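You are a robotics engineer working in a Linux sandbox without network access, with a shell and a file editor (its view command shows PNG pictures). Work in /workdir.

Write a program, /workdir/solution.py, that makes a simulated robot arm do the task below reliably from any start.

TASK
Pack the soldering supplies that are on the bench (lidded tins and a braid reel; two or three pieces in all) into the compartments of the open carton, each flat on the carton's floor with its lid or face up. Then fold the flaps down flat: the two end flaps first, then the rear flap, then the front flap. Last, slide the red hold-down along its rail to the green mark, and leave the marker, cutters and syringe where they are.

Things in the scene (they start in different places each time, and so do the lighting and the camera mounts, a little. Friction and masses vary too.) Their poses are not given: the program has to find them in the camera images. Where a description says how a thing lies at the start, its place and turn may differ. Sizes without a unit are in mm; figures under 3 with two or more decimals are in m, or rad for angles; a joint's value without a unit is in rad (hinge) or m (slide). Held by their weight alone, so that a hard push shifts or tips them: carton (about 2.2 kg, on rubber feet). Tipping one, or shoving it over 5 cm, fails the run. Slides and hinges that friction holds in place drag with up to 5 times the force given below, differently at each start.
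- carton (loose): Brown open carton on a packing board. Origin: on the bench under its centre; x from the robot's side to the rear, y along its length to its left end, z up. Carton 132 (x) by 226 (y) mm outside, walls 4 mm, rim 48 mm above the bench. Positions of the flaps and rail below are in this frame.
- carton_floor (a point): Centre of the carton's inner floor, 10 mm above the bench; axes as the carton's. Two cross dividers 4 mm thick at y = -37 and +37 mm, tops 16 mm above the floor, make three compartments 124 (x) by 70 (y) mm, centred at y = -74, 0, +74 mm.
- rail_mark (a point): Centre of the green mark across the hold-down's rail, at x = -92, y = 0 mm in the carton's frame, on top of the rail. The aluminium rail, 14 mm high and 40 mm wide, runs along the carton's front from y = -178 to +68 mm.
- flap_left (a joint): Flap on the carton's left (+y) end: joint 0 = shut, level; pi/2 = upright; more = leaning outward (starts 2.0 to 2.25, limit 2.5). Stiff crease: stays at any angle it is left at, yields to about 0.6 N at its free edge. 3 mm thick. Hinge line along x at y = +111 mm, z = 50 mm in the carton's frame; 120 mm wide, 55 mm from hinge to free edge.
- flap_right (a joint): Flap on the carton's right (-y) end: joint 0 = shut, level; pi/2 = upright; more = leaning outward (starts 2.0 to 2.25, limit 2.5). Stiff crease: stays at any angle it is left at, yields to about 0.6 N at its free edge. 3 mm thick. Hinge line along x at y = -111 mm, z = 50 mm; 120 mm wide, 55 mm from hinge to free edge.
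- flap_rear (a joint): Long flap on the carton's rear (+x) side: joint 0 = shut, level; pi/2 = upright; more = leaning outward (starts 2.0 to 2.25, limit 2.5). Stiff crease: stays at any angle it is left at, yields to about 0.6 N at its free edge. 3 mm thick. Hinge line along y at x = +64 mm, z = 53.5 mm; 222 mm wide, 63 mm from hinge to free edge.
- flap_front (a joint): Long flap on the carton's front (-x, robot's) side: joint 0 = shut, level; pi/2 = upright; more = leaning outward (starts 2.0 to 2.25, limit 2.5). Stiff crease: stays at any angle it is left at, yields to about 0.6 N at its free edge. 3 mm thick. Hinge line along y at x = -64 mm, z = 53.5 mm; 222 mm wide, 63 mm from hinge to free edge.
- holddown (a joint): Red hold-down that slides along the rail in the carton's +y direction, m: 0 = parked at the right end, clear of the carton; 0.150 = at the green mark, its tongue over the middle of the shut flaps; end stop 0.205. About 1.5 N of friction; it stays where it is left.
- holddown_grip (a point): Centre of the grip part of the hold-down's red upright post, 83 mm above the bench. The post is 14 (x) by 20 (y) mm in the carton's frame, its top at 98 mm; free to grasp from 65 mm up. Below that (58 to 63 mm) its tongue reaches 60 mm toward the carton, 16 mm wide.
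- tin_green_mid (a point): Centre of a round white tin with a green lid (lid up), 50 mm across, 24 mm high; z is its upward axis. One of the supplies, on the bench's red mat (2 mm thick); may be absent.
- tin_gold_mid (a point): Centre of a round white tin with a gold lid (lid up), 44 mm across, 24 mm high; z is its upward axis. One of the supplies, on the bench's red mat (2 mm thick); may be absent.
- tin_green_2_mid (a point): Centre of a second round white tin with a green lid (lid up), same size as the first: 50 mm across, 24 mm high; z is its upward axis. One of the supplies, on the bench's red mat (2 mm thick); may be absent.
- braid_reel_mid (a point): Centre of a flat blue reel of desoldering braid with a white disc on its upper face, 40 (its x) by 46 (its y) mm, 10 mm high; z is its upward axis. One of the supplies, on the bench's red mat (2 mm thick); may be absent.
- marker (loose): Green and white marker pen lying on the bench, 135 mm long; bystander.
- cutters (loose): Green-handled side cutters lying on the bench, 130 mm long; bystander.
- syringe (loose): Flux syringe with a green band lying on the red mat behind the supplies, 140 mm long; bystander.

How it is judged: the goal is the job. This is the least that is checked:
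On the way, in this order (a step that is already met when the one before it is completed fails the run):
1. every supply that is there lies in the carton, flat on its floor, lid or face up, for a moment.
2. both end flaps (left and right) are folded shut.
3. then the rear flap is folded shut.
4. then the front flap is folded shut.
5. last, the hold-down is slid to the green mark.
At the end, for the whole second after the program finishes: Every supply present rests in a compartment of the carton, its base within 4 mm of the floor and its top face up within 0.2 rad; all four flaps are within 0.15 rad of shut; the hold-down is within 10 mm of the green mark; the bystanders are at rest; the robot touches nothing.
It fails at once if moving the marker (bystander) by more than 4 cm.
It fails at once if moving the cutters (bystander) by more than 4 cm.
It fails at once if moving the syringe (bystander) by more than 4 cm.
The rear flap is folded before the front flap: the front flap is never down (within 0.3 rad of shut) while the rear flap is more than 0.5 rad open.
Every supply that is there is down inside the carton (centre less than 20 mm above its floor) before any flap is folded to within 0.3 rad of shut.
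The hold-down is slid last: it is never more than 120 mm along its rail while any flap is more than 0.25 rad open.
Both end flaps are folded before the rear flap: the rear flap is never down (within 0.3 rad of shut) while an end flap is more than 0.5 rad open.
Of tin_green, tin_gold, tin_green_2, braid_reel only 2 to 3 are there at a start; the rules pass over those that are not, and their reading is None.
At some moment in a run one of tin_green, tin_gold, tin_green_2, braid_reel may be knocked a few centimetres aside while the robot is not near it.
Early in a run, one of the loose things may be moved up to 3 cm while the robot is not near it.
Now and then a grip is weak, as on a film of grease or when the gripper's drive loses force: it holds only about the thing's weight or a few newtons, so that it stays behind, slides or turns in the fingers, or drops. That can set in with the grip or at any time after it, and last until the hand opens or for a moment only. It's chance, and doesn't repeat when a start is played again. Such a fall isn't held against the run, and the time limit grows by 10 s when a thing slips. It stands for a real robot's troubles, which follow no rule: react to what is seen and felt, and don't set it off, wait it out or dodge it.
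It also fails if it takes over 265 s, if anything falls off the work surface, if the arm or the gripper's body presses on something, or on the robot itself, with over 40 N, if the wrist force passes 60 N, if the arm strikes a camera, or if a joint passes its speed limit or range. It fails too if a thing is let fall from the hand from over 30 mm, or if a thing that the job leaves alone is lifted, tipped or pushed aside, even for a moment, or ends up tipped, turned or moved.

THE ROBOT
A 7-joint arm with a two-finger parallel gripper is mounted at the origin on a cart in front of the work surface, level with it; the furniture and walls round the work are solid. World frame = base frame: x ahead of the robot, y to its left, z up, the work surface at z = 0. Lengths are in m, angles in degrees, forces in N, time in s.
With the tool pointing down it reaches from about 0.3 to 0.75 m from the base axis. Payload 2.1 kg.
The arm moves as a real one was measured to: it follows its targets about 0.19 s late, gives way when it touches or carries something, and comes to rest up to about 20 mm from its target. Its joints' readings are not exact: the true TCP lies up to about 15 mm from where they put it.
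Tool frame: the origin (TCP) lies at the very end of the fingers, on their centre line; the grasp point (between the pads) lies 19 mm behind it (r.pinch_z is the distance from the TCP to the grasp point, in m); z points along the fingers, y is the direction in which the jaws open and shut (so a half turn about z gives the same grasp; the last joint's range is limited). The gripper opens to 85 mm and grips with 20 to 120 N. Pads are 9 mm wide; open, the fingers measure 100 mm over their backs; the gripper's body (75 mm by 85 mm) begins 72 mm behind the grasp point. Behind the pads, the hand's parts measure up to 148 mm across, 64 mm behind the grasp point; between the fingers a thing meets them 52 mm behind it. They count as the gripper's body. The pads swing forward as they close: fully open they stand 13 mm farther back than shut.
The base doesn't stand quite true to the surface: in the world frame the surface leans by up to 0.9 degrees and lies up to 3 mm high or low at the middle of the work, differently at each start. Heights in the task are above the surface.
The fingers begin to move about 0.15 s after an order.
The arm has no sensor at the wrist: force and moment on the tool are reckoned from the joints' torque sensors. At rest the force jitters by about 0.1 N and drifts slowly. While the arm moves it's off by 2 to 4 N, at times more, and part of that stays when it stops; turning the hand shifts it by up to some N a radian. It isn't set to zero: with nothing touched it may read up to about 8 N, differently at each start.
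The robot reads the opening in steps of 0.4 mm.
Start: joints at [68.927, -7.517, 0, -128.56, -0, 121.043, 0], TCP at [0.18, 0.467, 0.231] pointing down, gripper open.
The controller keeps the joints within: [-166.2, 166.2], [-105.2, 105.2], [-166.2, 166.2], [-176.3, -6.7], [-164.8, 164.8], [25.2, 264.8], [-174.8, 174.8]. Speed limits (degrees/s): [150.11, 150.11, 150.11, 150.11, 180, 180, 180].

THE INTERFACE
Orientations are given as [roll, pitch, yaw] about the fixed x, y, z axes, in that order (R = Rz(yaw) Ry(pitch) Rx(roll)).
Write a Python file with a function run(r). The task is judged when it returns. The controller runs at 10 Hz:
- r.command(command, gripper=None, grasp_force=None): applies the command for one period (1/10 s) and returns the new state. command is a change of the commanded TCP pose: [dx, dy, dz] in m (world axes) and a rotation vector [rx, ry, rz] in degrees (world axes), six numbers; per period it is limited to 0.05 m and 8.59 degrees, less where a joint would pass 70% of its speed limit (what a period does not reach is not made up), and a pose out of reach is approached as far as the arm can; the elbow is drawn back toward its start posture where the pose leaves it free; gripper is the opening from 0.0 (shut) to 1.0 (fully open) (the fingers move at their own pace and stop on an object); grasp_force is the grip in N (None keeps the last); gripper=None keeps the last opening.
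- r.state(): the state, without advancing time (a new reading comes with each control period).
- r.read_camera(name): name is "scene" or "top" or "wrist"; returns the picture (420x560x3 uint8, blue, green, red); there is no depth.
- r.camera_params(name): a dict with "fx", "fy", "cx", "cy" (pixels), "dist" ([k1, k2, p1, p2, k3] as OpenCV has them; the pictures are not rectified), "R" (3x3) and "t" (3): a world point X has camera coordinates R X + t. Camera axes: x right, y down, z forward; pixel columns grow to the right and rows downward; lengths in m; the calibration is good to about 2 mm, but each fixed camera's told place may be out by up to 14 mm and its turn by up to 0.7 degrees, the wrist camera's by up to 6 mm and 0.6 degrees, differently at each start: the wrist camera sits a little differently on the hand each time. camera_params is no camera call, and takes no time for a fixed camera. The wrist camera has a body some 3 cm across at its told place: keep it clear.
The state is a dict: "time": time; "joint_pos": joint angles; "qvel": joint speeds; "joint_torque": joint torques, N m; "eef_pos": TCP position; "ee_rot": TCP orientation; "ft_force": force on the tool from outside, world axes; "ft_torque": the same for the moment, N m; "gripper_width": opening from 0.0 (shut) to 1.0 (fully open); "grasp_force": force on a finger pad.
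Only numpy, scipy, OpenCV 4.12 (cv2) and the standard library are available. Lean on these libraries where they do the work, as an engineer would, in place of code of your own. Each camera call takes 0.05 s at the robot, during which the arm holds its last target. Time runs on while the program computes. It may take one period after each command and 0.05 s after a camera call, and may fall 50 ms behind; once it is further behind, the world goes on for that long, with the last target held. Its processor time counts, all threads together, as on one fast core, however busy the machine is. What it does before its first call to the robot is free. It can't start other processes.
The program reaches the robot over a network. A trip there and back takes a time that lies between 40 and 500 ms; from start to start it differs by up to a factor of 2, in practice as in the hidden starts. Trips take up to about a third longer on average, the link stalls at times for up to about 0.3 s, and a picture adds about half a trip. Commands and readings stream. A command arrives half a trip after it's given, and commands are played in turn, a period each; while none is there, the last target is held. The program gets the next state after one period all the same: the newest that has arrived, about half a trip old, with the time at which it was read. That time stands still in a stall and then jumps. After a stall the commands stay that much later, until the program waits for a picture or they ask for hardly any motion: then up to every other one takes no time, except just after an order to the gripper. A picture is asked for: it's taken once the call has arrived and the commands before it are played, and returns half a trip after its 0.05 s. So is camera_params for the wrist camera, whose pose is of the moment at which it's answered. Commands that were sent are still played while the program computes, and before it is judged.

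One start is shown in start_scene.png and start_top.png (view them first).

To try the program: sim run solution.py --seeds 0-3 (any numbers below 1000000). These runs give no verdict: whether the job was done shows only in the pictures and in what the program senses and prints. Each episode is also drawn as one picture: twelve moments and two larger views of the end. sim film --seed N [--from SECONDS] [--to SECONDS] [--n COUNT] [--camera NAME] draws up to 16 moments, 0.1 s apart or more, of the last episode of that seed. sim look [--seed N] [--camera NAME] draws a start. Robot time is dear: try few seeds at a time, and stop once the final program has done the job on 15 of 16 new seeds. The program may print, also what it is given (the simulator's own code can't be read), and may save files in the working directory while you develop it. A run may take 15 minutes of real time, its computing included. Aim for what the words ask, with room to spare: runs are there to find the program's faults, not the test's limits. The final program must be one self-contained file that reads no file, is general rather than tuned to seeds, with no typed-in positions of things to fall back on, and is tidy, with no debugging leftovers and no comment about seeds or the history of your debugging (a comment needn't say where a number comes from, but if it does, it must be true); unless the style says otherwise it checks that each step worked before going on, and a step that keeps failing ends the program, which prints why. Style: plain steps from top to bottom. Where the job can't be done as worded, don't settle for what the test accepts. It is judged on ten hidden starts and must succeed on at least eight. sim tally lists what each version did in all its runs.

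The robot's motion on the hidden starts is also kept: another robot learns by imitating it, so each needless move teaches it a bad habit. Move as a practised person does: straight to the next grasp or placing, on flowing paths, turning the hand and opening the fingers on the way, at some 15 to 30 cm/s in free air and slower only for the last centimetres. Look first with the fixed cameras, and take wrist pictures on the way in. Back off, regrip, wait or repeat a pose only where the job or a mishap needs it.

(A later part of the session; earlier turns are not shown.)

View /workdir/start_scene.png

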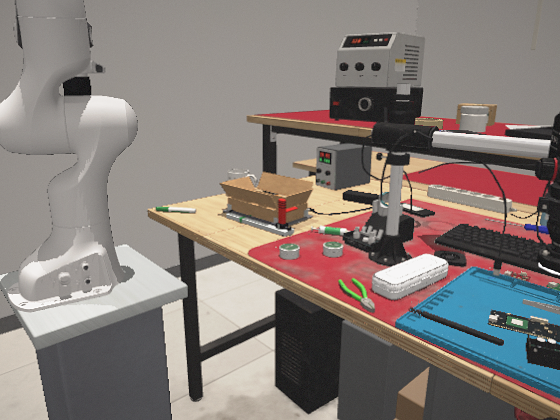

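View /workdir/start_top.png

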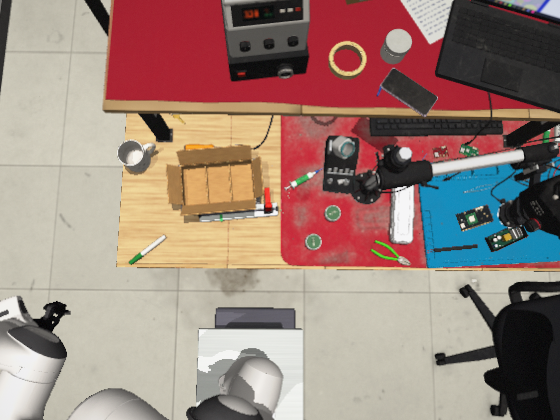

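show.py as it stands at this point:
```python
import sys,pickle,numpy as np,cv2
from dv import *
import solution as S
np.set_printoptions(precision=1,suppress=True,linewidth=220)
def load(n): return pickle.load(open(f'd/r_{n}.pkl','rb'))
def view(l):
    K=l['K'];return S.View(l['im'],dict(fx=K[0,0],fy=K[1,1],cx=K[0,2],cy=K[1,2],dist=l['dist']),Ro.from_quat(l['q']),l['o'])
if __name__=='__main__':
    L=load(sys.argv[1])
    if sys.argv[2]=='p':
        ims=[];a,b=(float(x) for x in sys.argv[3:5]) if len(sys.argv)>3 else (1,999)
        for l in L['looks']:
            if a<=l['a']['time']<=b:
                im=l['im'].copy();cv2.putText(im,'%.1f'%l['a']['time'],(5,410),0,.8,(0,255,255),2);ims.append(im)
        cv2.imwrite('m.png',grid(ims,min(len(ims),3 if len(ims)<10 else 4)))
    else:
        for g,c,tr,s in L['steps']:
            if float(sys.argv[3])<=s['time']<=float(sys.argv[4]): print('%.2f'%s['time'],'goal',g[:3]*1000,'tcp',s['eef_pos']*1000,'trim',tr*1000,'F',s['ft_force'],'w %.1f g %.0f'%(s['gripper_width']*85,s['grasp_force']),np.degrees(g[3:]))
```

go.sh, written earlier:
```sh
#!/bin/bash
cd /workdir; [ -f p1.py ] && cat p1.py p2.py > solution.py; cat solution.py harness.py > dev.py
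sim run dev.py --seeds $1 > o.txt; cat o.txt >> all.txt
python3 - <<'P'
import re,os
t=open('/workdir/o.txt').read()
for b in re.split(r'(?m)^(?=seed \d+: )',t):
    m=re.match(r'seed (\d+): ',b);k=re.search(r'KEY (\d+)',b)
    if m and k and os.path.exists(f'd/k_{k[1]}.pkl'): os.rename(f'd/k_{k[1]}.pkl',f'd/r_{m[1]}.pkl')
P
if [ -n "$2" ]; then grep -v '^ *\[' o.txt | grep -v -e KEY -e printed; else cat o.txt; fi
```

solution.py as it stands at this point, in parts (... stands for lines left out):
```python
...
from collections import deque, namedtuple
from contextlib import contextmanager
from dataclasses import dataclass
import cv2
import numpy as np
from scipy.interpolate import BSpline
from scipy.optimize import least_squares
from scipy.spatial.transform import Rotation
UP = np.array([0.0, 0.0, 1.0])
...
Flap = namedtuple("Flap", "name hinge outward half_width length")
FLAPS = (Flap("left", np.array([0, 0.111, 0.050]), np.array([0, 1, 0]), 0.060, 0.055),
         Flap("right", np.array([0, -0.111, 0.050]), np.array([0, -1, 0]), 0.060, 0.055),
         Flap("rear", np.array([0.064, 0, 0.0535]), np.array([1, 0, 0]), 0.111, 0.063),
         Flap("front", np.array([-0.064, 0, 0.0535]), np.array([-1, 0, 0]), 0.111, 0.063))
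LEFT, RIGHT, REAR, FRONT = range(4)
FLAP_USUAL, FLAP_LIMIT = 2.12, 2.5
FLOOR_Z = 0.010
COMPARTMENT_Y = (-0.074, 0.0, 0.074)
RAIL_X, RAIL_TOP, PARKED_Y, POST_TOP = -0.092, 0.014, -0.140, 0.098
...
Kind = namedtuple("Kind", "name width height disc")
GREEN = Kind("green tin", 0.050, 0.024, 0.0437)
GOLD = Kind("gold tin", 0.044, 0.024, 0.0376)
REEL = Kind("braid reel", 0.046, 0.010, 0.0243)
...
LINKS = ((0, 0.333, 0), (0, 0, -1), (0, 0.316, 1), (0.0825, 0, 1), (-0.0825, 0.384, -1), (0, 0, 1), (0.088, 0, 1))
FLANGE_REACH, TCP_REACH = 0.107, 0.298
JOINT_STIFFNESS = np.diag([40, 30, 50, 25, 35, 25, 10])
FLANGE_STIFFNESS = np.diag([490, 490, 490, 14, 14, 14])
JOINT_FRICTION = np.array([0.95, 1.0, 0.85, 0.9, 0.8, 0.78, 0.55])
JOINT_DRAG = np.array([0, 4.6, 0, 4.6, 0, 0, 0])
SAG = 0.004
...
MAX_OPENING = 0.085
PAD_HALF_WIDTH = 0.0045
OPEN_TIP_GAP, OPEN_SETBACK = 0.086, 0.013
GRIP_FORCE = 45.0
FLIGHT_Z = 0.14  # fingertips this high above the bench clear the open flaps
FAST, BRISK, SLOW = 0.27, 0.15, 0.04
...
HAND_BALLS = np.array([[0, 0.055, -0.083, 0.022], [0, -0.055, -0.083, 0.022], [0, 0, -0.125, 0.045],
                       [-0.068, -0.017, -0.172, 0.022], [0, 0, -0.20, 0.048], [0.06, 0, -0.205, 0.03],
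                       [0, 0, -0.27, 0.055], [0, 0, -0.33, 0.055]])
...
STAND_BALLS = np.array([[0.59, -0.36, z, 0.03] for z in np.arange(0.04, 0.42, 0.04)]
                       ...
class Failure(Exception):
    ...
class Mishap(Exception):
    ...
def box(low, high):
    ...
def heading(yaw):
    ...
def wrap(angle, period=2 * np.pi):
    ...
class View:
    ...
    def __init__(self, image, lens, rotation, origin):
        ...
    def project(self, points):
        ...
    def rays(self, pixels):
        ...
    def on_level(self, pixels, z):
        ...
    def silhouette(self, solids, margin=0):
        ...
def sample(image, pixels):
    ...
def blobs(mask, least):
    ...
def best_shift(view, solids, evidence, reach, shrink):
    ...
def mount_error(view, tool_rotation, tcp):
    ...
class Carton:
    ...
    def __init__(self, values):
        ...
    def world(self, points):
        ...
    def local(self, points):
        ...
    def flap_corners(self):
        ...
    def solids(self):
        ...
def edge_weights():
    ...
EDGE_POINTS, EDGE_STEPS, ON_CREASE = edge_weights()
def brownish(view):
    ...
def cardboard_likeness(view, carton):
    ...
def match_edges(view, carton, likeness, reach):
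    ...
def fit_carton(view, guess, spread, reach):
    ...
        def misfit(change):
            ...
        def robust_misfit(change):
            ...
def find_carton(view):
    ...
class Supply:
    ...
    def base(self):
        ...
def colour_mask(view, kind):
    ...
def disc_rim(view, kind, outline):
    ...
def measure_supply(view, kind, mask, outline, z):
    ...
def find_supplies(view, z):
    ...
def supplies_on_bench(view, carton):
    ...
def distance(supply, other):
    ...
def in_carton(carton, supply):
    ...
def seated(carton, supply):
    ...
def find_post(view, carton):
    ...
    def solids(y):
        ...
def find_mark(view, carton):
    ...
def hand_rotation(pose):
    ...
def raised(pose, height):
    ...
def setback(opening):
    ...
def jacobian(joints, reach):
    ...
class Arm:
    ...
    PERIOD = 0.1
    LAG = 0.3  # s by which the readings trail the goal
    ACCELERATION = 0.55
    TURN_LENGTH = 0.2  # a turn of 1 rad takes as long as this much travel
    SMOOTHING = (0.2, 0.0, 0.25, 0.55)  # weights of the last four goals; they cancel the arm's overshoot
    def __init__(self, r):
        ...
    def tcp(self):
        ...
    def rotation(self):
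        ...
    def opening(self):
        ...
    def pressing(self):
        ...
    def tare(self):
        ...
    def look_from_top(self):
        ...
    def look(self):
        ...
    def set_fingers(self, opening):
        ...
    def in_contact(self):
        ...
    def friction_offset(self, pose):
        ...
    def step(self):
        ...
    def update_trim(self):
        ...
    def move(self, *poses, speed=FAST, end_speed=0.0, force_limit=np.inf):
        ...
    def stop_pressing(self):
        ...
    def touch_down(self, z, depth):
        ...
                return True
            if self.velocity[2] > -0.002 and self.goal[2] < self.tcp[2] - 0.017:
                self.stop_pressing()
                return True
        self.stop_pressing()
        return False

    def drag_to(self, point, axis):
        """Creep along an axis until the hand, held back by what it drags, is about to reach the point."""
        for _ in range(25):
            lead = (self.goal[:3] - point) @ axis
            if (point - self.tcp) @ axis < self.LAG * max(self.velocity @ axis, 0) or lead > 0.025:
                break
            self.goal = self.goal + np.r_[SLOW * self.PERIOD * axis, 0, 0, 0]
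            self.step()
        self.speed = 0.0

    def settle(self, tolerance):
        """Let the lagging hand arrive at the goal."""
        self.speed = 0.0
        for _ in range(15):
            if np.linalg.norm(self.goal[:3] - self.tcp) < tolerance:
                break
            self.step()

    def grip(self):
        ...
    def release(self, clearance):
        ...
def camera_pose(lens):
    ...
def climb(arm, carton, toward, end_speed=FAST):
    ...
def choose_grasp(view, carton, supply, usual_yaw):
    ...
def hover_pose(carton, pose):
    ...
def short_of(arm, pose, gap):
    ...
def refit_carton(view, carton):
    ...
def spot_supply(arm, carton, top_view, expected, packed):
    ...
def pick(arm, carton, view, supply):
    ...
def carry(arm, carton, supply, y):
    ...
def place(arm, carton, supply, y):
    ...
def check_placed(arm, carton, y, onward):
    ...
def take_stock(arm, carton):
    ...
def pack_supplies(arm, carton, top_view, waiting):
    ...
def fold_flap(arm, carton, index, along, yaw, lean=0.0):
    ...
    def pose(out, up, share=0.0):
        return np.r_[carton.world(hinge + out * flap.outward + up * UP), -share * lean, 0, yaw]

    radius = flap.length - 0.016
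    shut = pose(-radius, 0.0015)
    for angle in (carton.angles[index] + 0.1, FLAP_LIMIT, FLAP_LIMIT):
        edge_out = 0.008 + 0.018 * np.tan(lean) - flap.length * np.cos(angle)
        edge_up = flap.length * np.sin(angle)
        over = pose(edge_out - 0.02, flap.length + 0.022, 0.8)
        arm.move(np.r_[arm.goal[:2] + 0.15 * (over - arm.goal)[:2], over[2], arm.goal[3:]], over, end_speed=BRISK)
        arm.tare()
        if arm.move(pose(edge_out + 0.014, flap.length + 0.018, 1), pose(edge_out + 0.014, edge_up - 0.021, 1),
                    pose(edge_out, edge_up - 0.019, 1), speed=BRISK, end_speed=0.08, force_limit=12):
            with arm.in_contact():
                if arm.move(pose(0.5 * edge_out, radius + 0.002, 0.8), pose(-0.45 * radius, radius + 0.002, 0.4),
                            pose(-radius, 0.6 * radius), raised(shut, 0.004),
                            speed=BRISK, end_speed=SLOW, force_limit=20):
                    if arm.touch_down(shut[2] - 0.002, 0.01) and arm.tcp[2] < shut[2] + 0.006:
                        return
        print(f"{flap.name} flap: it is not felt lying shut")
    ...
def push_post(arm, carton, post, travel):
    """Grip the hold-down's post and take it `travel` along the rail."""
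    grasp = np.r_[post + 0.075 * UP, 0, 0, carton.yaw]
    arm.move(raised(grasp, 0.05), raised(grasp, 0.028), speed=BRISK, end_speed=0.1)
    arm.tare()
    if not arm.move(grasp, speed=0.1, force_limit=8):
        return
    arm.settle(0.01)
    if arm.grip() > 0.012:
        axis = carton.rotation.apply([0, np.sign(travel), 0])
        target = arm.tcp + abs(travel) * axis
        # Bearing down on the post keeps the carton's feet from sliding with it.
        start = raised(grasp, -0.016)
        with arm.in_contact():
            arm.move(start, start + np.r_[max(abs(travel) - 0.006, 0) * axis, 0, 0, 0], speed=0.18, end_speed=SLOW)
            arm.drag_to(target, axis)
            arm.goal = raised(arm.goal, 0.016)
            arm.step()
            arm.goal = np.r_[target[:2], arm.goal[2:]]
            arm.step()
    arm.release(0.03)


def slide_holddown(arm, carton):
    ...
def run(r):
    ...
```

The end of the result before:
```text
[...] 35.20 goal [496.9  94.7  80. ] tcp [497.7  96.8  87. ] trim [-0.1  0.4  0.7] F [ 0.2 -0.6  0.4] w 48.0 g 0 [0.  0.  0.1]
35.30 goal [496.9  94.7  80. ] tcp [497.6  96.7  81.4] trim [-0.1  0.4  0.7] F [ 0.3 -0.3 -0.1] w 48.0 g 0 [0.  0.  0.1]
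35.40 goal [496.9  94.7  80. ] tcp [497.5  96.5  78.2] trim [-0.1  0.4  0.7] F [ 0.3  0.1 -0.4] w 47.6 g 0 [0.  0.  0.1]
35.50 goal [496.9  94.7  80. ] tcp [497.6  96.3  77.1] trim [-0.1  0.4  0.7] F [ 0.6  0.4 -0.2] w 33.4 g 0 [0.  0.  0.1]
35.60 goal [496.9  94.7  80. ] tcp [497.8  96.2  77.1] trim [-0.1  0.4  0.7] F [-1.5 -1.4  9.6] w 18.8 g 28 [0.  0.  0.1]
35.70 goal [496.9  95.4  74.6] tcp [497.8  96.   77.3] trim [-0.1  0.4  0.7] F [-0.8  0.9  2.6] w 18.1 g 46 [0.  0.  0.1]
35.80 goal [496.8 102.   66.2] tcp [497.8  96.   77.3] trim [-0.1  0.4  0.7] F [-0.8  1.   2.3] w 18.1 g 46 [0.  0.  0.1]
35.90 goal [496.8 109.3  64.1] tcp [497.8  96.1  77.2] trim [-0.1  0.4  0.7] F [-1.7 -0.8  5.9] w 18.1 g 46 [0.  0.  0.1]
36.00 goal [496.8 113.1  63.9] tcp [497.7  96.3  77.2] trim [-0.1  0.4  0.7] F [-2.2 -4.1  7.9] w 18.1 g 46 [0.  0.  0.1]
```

```bash
cd /workdir; python3 - <<'E'
s=open('p2.py').read()
a=s.index('    def drag_to');b=s.index('    def settle(self')
s=s[:a]+'''    def drag_to(self, point, axis):
        """Creep along an axis until the hand, held back by what it drags, gets to the point."""
        while (self.goal[:3] - point) @ axis < 0.025:
            if (point - self.tcp) @ axis < self.LAG * np.clip(self.velocity @ axis, 0.01, SLOW):
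                break
            self.goal = self.goal + np.r_[SLOW * self.PERIOD * axis, 0, 0, 0]
            self.step()
        for _ in range(round(self.LAG / self.PERIOD)):
            self.step()
        self.speed = 0.0

'''+s[b:]
a=s.index('        # Bearing down');b=s.index('    arm.release(0.03)')
s=s[:a]+'''        with arm.in_contact():
            arm.goal = raised(grasp, -0.017)  # bearing down keeps the carton from sliding along
            arm.step()
            arm.move(arm.goal + np.r_[max(abs(travel) - 0.008, 0) * axis, 0, 0, 0], speed=BRISK, end_speed=SLOW)
            arm.drag_to(target, axis)
            arm.goal = np.r_[arm.tcp, grasp[3:]]
'''+s[b:]
open('p2.py','w').write(s)
E
./go.sh 6-11 | grep -v -e find_supplies -e fit_carton -e choose_grasp -e drawn -e KEY -e printed; python3 show.py 6 s 32.5 35
```

```text
seed 6: ran (36.36 s, 0.05 s of it while the program computed)
  peaks (forces smoothed over 0.04 s; joint_speed as a share of its limit): {'wrist_N': 19.2, 'joint_speed': 0.43}
      [5.3] pick tcp [379.9, -262.8, 9.5] w 41.1
      [7.5] carry inhand [-1.7, 0.2, -0.1] True
      [9.2] place tcp local [0.7, -73.8, 10.9]
      [10.2] check_placed base local [1.5, -77.0, 9.2]
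      [12.9] pick tcp [461.3, -118.5, 10.4] w 47.3
      [14.9] carry inhand [0.7, 0.4, 2.4] True
      [16.5] place tcp local [0.5, -2.1, 13.4]
      [17.7] check_placed base local [2.3, -2.5, 11.2]
      [20.2] fold_flap 0 local [0.3, 78.9, 52.5] F [-5.9  4.  12.1]
      [23.1] fold_flap 1 local [10.4, -75.1, 50.8] F [-5.9  0.9 16.6]
      [25.9] fold_flap 2 local [18.6, -30.1, 54.9] F [-2.3  1.5 10.7]
      [29.4] fold_flap 3 local [-20.5, -40.2, 54.9] F [-4.3 -1.9  8.3]
      [30.6] find_post [-96.3, -142.4, -0.0]
      [30.6] find_mark [-96.2, 2.2, 14.0]
      [35.0] find_post [-96.7, 3.8, 0.0]
      [35.0] find_mark [-111.3, 2.9, 14.0]
    done
seed 7: ran (38.04 s, 0.16 s of it while the program computed)
  peaks (forces smoothed over 0.04 s; joint_speed as a share of its limit): {'wrist_N': 19.66, 'joint_speed': 0.43}
      [5.4] pick tcp [390.6, -279.8, 4.8] w 47.3
      [7.7] carry inhand [-2.6, -0.1, -1.7] True
      [9.4] place tcp local [0.6, -71.0, 9.6]
      [10.5] check_placed base local [0.6, -74.7, 9.6]
      [13.8] pick tcp [431.7, -182.4, 2.7] w 43.0
      [16.3] carry inhand [-0.7, -0.0, -2.1] True
      [18.1] place tcp local [0.6, -0.7, 7.5]
      [19.1] check_placed base local [1.1, -2.2, 5.8]
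      [21.5] fold_flap 0 local [0.1, 82.5, 51.4] F [-6.3  1.3 13.1]
      [24.5] fold_flap 1 local [9.0, -76.7, 50.5] F [-6.  -3.6  8.7]
      [27.5] fold_flap 2 local [20.7, -30.0, 54.3] F [-3.4 -3.1  9.9]
      [31.1] fold_flap 3 local [-20.0, -37.6, 53.9] F [-5.9 -1.6 13.2]
      [32.4] find_post [-95.6, -142.4, 0.0]
      [32.4] find_mark [-95.4, 4.2, 14.0]
      [36.7] find_post [-96.0, 5.4, -0.0]
      [36.7] find_mark [-110.6, 3.8, 14.0]
    done
seed 8: ran (45.95 s, 0.22 s of it while the program computed)
  peaks (forces smoothed over 0.04 s; joint_speed as a share of its limit): {'wrist_N': 18.48, 'joint_speed': 0.5}
      [5.5] pick tcp [421.4, -321.1, 4.3] w 41.5
      [7.9] carry inhand [-2.8, 0.3, -2.6] True
      [9.6] place tcp local [0.3, -71.2, 8.0]
      [10.7] check_placed base local [-0.6, -76.7, 10.4]
      [13.6] pick tcp [473.8, -192.1, 7.7] w 47.3
      [15.7] carry inhand [-0.1, 0.3, 2.9] True
      [17.3] place tcp local [0.7, -1.9, 14.1]
      [18.4] check_placed base local [0.3, -4.2, 10.3]
      [22.6] pick tcp [458.5, -1.8, 2.5] w 36.9
      [24.7] carry inhand [-1.4, 0.2, 0.3] True
      [26.5] place tcp local [-2.7, 76.0, 10.2]
      [27.5] check_placed base local [-2.3, 73.5, 11.6]
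      [29.6] fold_flap 0 local [1.7, 85.0, 53.3] F [-5.1  2.  13.3]
      [32.7] fold_flap 1 local [11.4, -77.2, 50.8] F [-5.3 -2.7 11.6]
      [35.6] fold_flap 2 local [23.3, -27.6, 55.3] F [-2.2 -1.8 10.5]
      [39.1] fold_flap 3 local [-16.9, -40.8, 54.9] F [-6.5  4.  11.6]
      [40.3] find_post [-94.6, -144.0, 0.1]
      [40.3] find_mark [-93.6, 1.6, 14.0]
      [44.6] find_post [-94.4, 1.6, 0.0]
      [44.6] find_mark [-108.7, 2.4, 14.0]
    done
seed 9: ran (49.46 s, 0.1 s of it while the program computed)
  peaks (forces smoothed over 0.04 s; joint_speed as a share of its limit): {'wrist_N': 21.75, 'joint_speed': 0.43}
      [5.6] pick tcp [461.6, -356.3, 7.7] w 47.3
      [8.0] carry inhand [1.8, 0.3, -0.8] True
      [9.8] place tcp local [0.2, -76.0, 10.1]
      [10.8] check_placed base local [1.1, -77.2, 8.8]
      [13.6] pick tcp [469.3, -209.0, 9.5] w 46.9
      [15.7] carry inhand [1.9, 0.3, 3.7] True
      [17.4] place tcp local [1.2, -3.2, 14.0]
      [18.4] check_placed base local [2.0, -4.5, 10.5]
      [22.0] pick tcp [411.6, -152.7, 5.2] w 36.9
      [24.3] carry inhand [5.0, 0.4, 0.4] True
      [26.2] place tcp local [3.0, 68.4, 7.4]
      [27.2] check_placed base local [4.8, 71.0, 6.9]
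      [29.4] fold_flap 0 local [-1.3, 83.9, 51.1] F [-6.9  2.7 11.8]
      [32.4] fold_flap 1 local [9.2, -74.1, 48.6] F [-6.2 -0.9  7.1]
      [35.3] fold_flap 2 local [21.2, -30.9, 52.5] F [-2.9 -2.5 13.9]
      [38.9] fold_flap 3 local [-19.1, -36.8, 52.7] F [-8.6 -1.5  8.2]
      [40.1] find_post [-77.9, -144.8, -0.1]
      [40.1] find_mark [-98.8, 1.4, 14.0]
      [42.5] find_post None
      [42.5] find_mark [-98.6, 2.3, 14.0]
    the hold-down or its mark is not to be seen
      [43.4] find_post [-88.4, -143.7, -0.1]
      [43.4] find_mark [-97.5, 2.2, 14.0]
      [48.1] find_post [-79.8, 2.9, 0.1]
      [48.1] find_mark [-112.8, 3.0, 14.0]
    done
seed 10: ran (37.78 s, 0.1 s of it while the program computed)
  peaks (forces smoothed over 0.04 s; joint_speed as a share of its limit): {'wrist_N': 18.44, 'joint_speed': 0.42}
      [6.1] pick tcp [517.0, -298.7, 4.5] w 43.0
      [8.3] carry inhand [-1.3, 0.0, 0.2] True
      [10.3] place tcp local [3.9, -72.7, 8.6]
      [11.3] check_placed base local [4.5, -75.6, 5.6]
      [14.2] pick tcp [399.4, -156.6, 8.7] w 46.9
      [16.3] carry inhand [2.2, -0.0, 1.5] True
      [17.9] place tcp local [1.4, -3.4, 12.7]
      [19.0] check_placed base local [2.6, -2.4, 9.3]
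      [21.4] fold_flap 0 local [1.1, 83.6, 53.7] F [-6.3  3.7 13. ]
      [24.5] fold_flap 1 local [10.7, -76.0, 51.6] F [-4.8  0.2 13.8]
      [27.4] fold_flap 2 local [22.3, -30.7, 55.7] F [-5.   0.3 11.1]
      [30.8] fold_flap 3 local [-22.0, -40.1, 55.4] F [-8.3  2.8 23.5]
      [32.0] find_post [-92.0, -139.1, 0.0]
      [32.0] find_mark [-96.1, 2.8, 14.0]
      [36.5] find_post [-97.1, 4.2, 0.0]
      [36.5] find_mark [-111.2, 2.7, 14.0]
    done
seed 11: ran (38.04 s, 0.15 s of it while the program computed)
  peaks (forces smoothed over 0.04 s; joint_speed as a share of its limit): {'wrist_N': 15.83, 'joint_speed': 0.43}
      [6.2] pick tcp [396.5, -315.3, 3.6] w 47.3
      [8.5] carry inhand [-2.2, 0.5, 0.0] True
      [10.3] place tcp local [1.3, -72.5, 9.9]
      [11.3] check_placed base local [1.7, -77.0, 9.3]
      [14.5] pick tcp [491.3, -273.5, 5.5] w 47.3
      [16.8] carry inhand [3.9, 0.6, 1.0] True
      [18.5] place tcp local [1.0, -4.8, 12.5]
      [19.6] check_placed base local [1.6, 0.0, 7.0]
      [21.9] fold_flap 0 local [0.8, 76.1, 51.8] F [-6.6  0.7 20.1]
      [24.9] fold_flap 1 local [7.8, -79.8, 51.7] F [-8.  -4.7 11.1]
      [27.7] fold_flap 2 local [21.7, -28.8, 55.4] F [-1.  -2.5 12.1]
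      [31.2] fold_flap 3 local [-18.5, -38.2, 55.2] F [-10.6   2.4   9.3]
      [32.4] find_post [-97.4, -148.0, 0.0]
      [32.4] find_mark [-96.3, -0.3, 14.0]
      [36.7] find_post [-96.9, -1.5, 0.0]
      [36.7] find_mark [-111.4, 0.7, 14.0]
    done
6 run
32.53 goal [497.   30.9  63.5] tcp [498.5 -24.2  78.9] trim [0.3 0.3 1.7] F [-6.6 -8.4 15.4] w 18.1 g 47 [0.  0.  0.1]
32.63 goal [497.   45.9  63.4] tcp [498.5 -14.8  79. ] trim [0.3 0.3 1.7] F [-6.1 -8.6 14.2] w 18.1 g 46 [0.  0.  0.1]
32.73 goal [497.   60.9  63.3] tcp [498.5  -1.   79.1] trim [0.3 0.3 1.7] F [-4.1 -8.1 13.1] w 18.1 g 46 [0.  0.  0.1]
32.83 goal [497.   75.9  63.2] tcp [498.5  15.4  79.1] trim [0.3 0.3 1.7] F [-2.1 -6.7 12.6] w 18.1 g 46 [0.  0.  0.1]
32.93 goal [497.   89.8  63.1] tcp [498.5  32.   79.3] trim [0.3 0.3 1.7] F [ 0.7 -7.5  6.8] w 18.1 g 46 [0.  0.  0.1]
33.03 goal [496.9  99.3  63. ] tcp [498.4  47.5  79.2] trim [0.3 0.3 1.7] F [ 1.7 -8.   7.1] w 18.1 g 46 [0.  0.  0.1]
33.13 goal [496.9 106.   62.9] tcp [498.5  61.5  79.3] trim [0.3 0.3 1.7] F [ 1.1 -8.1  8.5] w 18.1 g 46 [0.  0.  0.1]
33.23 goal [496.9 110.   62.9] tcp [498.7  73.9  79.3] trim [0.3 0.3 1.7] F [-3.3 -8.1 11.8] w 18.1 g 46 [0.  0.  0.1]
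33.33 goal [496.9 114.   62.9] tcp [498.7  84.1  79.3] trim [0.3 0.3 1.7] F [-2.3 -8.  12.8] w 18.1 g 46 [0.  0.  0.1]
33.43 goal [496.9 118.   62.9] tcp [498.7  91.7  79.3] trim [0.3 0.3 1.7] F [-1.7 -8.6 13.3] w 18.1 g 46 [0.  0.  0.1]
33.53 goal [496.9 122.   62.8] tcp [498.7  97.1  79.4] trim [0.3 0.3 1.7] F [-0.9 -8.7 13.2] w 18.1 g 46 [0.  0.  0.1]
33.63 goal [496.9 126.   62.8] tcp [498.6 101.3  79.4] trim [0.3 0.3 1.7] F [-1.5 -9.  13.1] w 18.1 g 46 [0.  0.  0.1]
33.73 goal [496.9 130.   62.8] tcp [498.6 105.   79.4] trim [0.3 0.3 1.7] F [-1.9 -8.6 13.6] w 18.1 g 46 [0.  0.  0.1]
33.83 goal [496.9 130.   62.8] tcp [498.6 108.8  79.4] trim [0.3 0.3 1.7] F [-2.1 -9.5 14.1] w 18.1 g 46 [0.  0.  0.1]
33.93 goal [496.9 130.   62.8] tcp [498.6 112.6  79.4] trim [0.3 0.3 1.7] F [-1.6 -9.  14.6] w 18.1 g 46 [0.  0.  0.1]
34.03 goal [496.9 130.   62.8] tcp [498.6 115.5  79.4] trim [0.3 0.3 1.7] F [-1.2 -8.6 14.3] w 18.1 g 46 [0.  0.  0.1]
34.13 goal [498.6 115.5  79.4] tcp [498.6 117.1  79.4] trim [0.3 0.3 1.7] F [-0.7 -8.7 14.3] w 18.1 g 46 [0.  0.  0.1]
34.23 goal [498.6 115.5  79.4] tcp [498.6 117.3  79.5] trim [0.3 0.3 1.7] F [ 2.  -6.2  4.6] w 18.4 g 32 [0.  0.  0.1]
34.33 goal [498.6 115.5  79.4] tcp [498.1 117.1  79. ] trim [0.3 0.3 1.7] F [ 2.4 -2.1  2.7] w 32.7 g 0 [0.  0.  0.1]
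34.43 goal [498.6 115.5  84.9] tcp [497.6 117.4  78.9] trim [0.4 0.3 1.6] F [ 2.8 -1.6  2.5] w 47.3 g 0 [0.  0.  0.1]
34.53 goal [498.6 115.5  95.9] tcp [497.3 117.5  78.9] trim [0.6 0.2 1.6] F [ 2.5 -1.5  2.4] w 48.0 g 0 [0.  0.  0.1]
34.63 goal [498.6 115.5 112.4] tcp [497.2 117.1  80.2] trim [0.7 0.2 1.6] F [ 2.4 -1.2  1.1] w 48.0 g 0 [0.  0.  0.1]
34.73 goal [498.6 115.5 127.4] tcp [498.  116.5  85. ] trim [0.8 0.1 1.6] F [ 1.5 -0.8  0.6] w 48.0 g 0 [0.  0.  0.1]
34.83 goal [498.6 115.5 137.9] tcp [498.9 116.3  94.6] trim [ 0.8 -0.   1.6] F [ 0.1 -0.8 -1.3] w 48.0 g 0 [0.  0.  0.1]
34.93 goal [498.6 115.5 144.6] tcp [499.9 116.5 108. ] trim [ 0.7 -0.1  1.6] F [ 0.3 -0.8 -1.6] w 48.0 g 0 [0.  0.  0.1]
```

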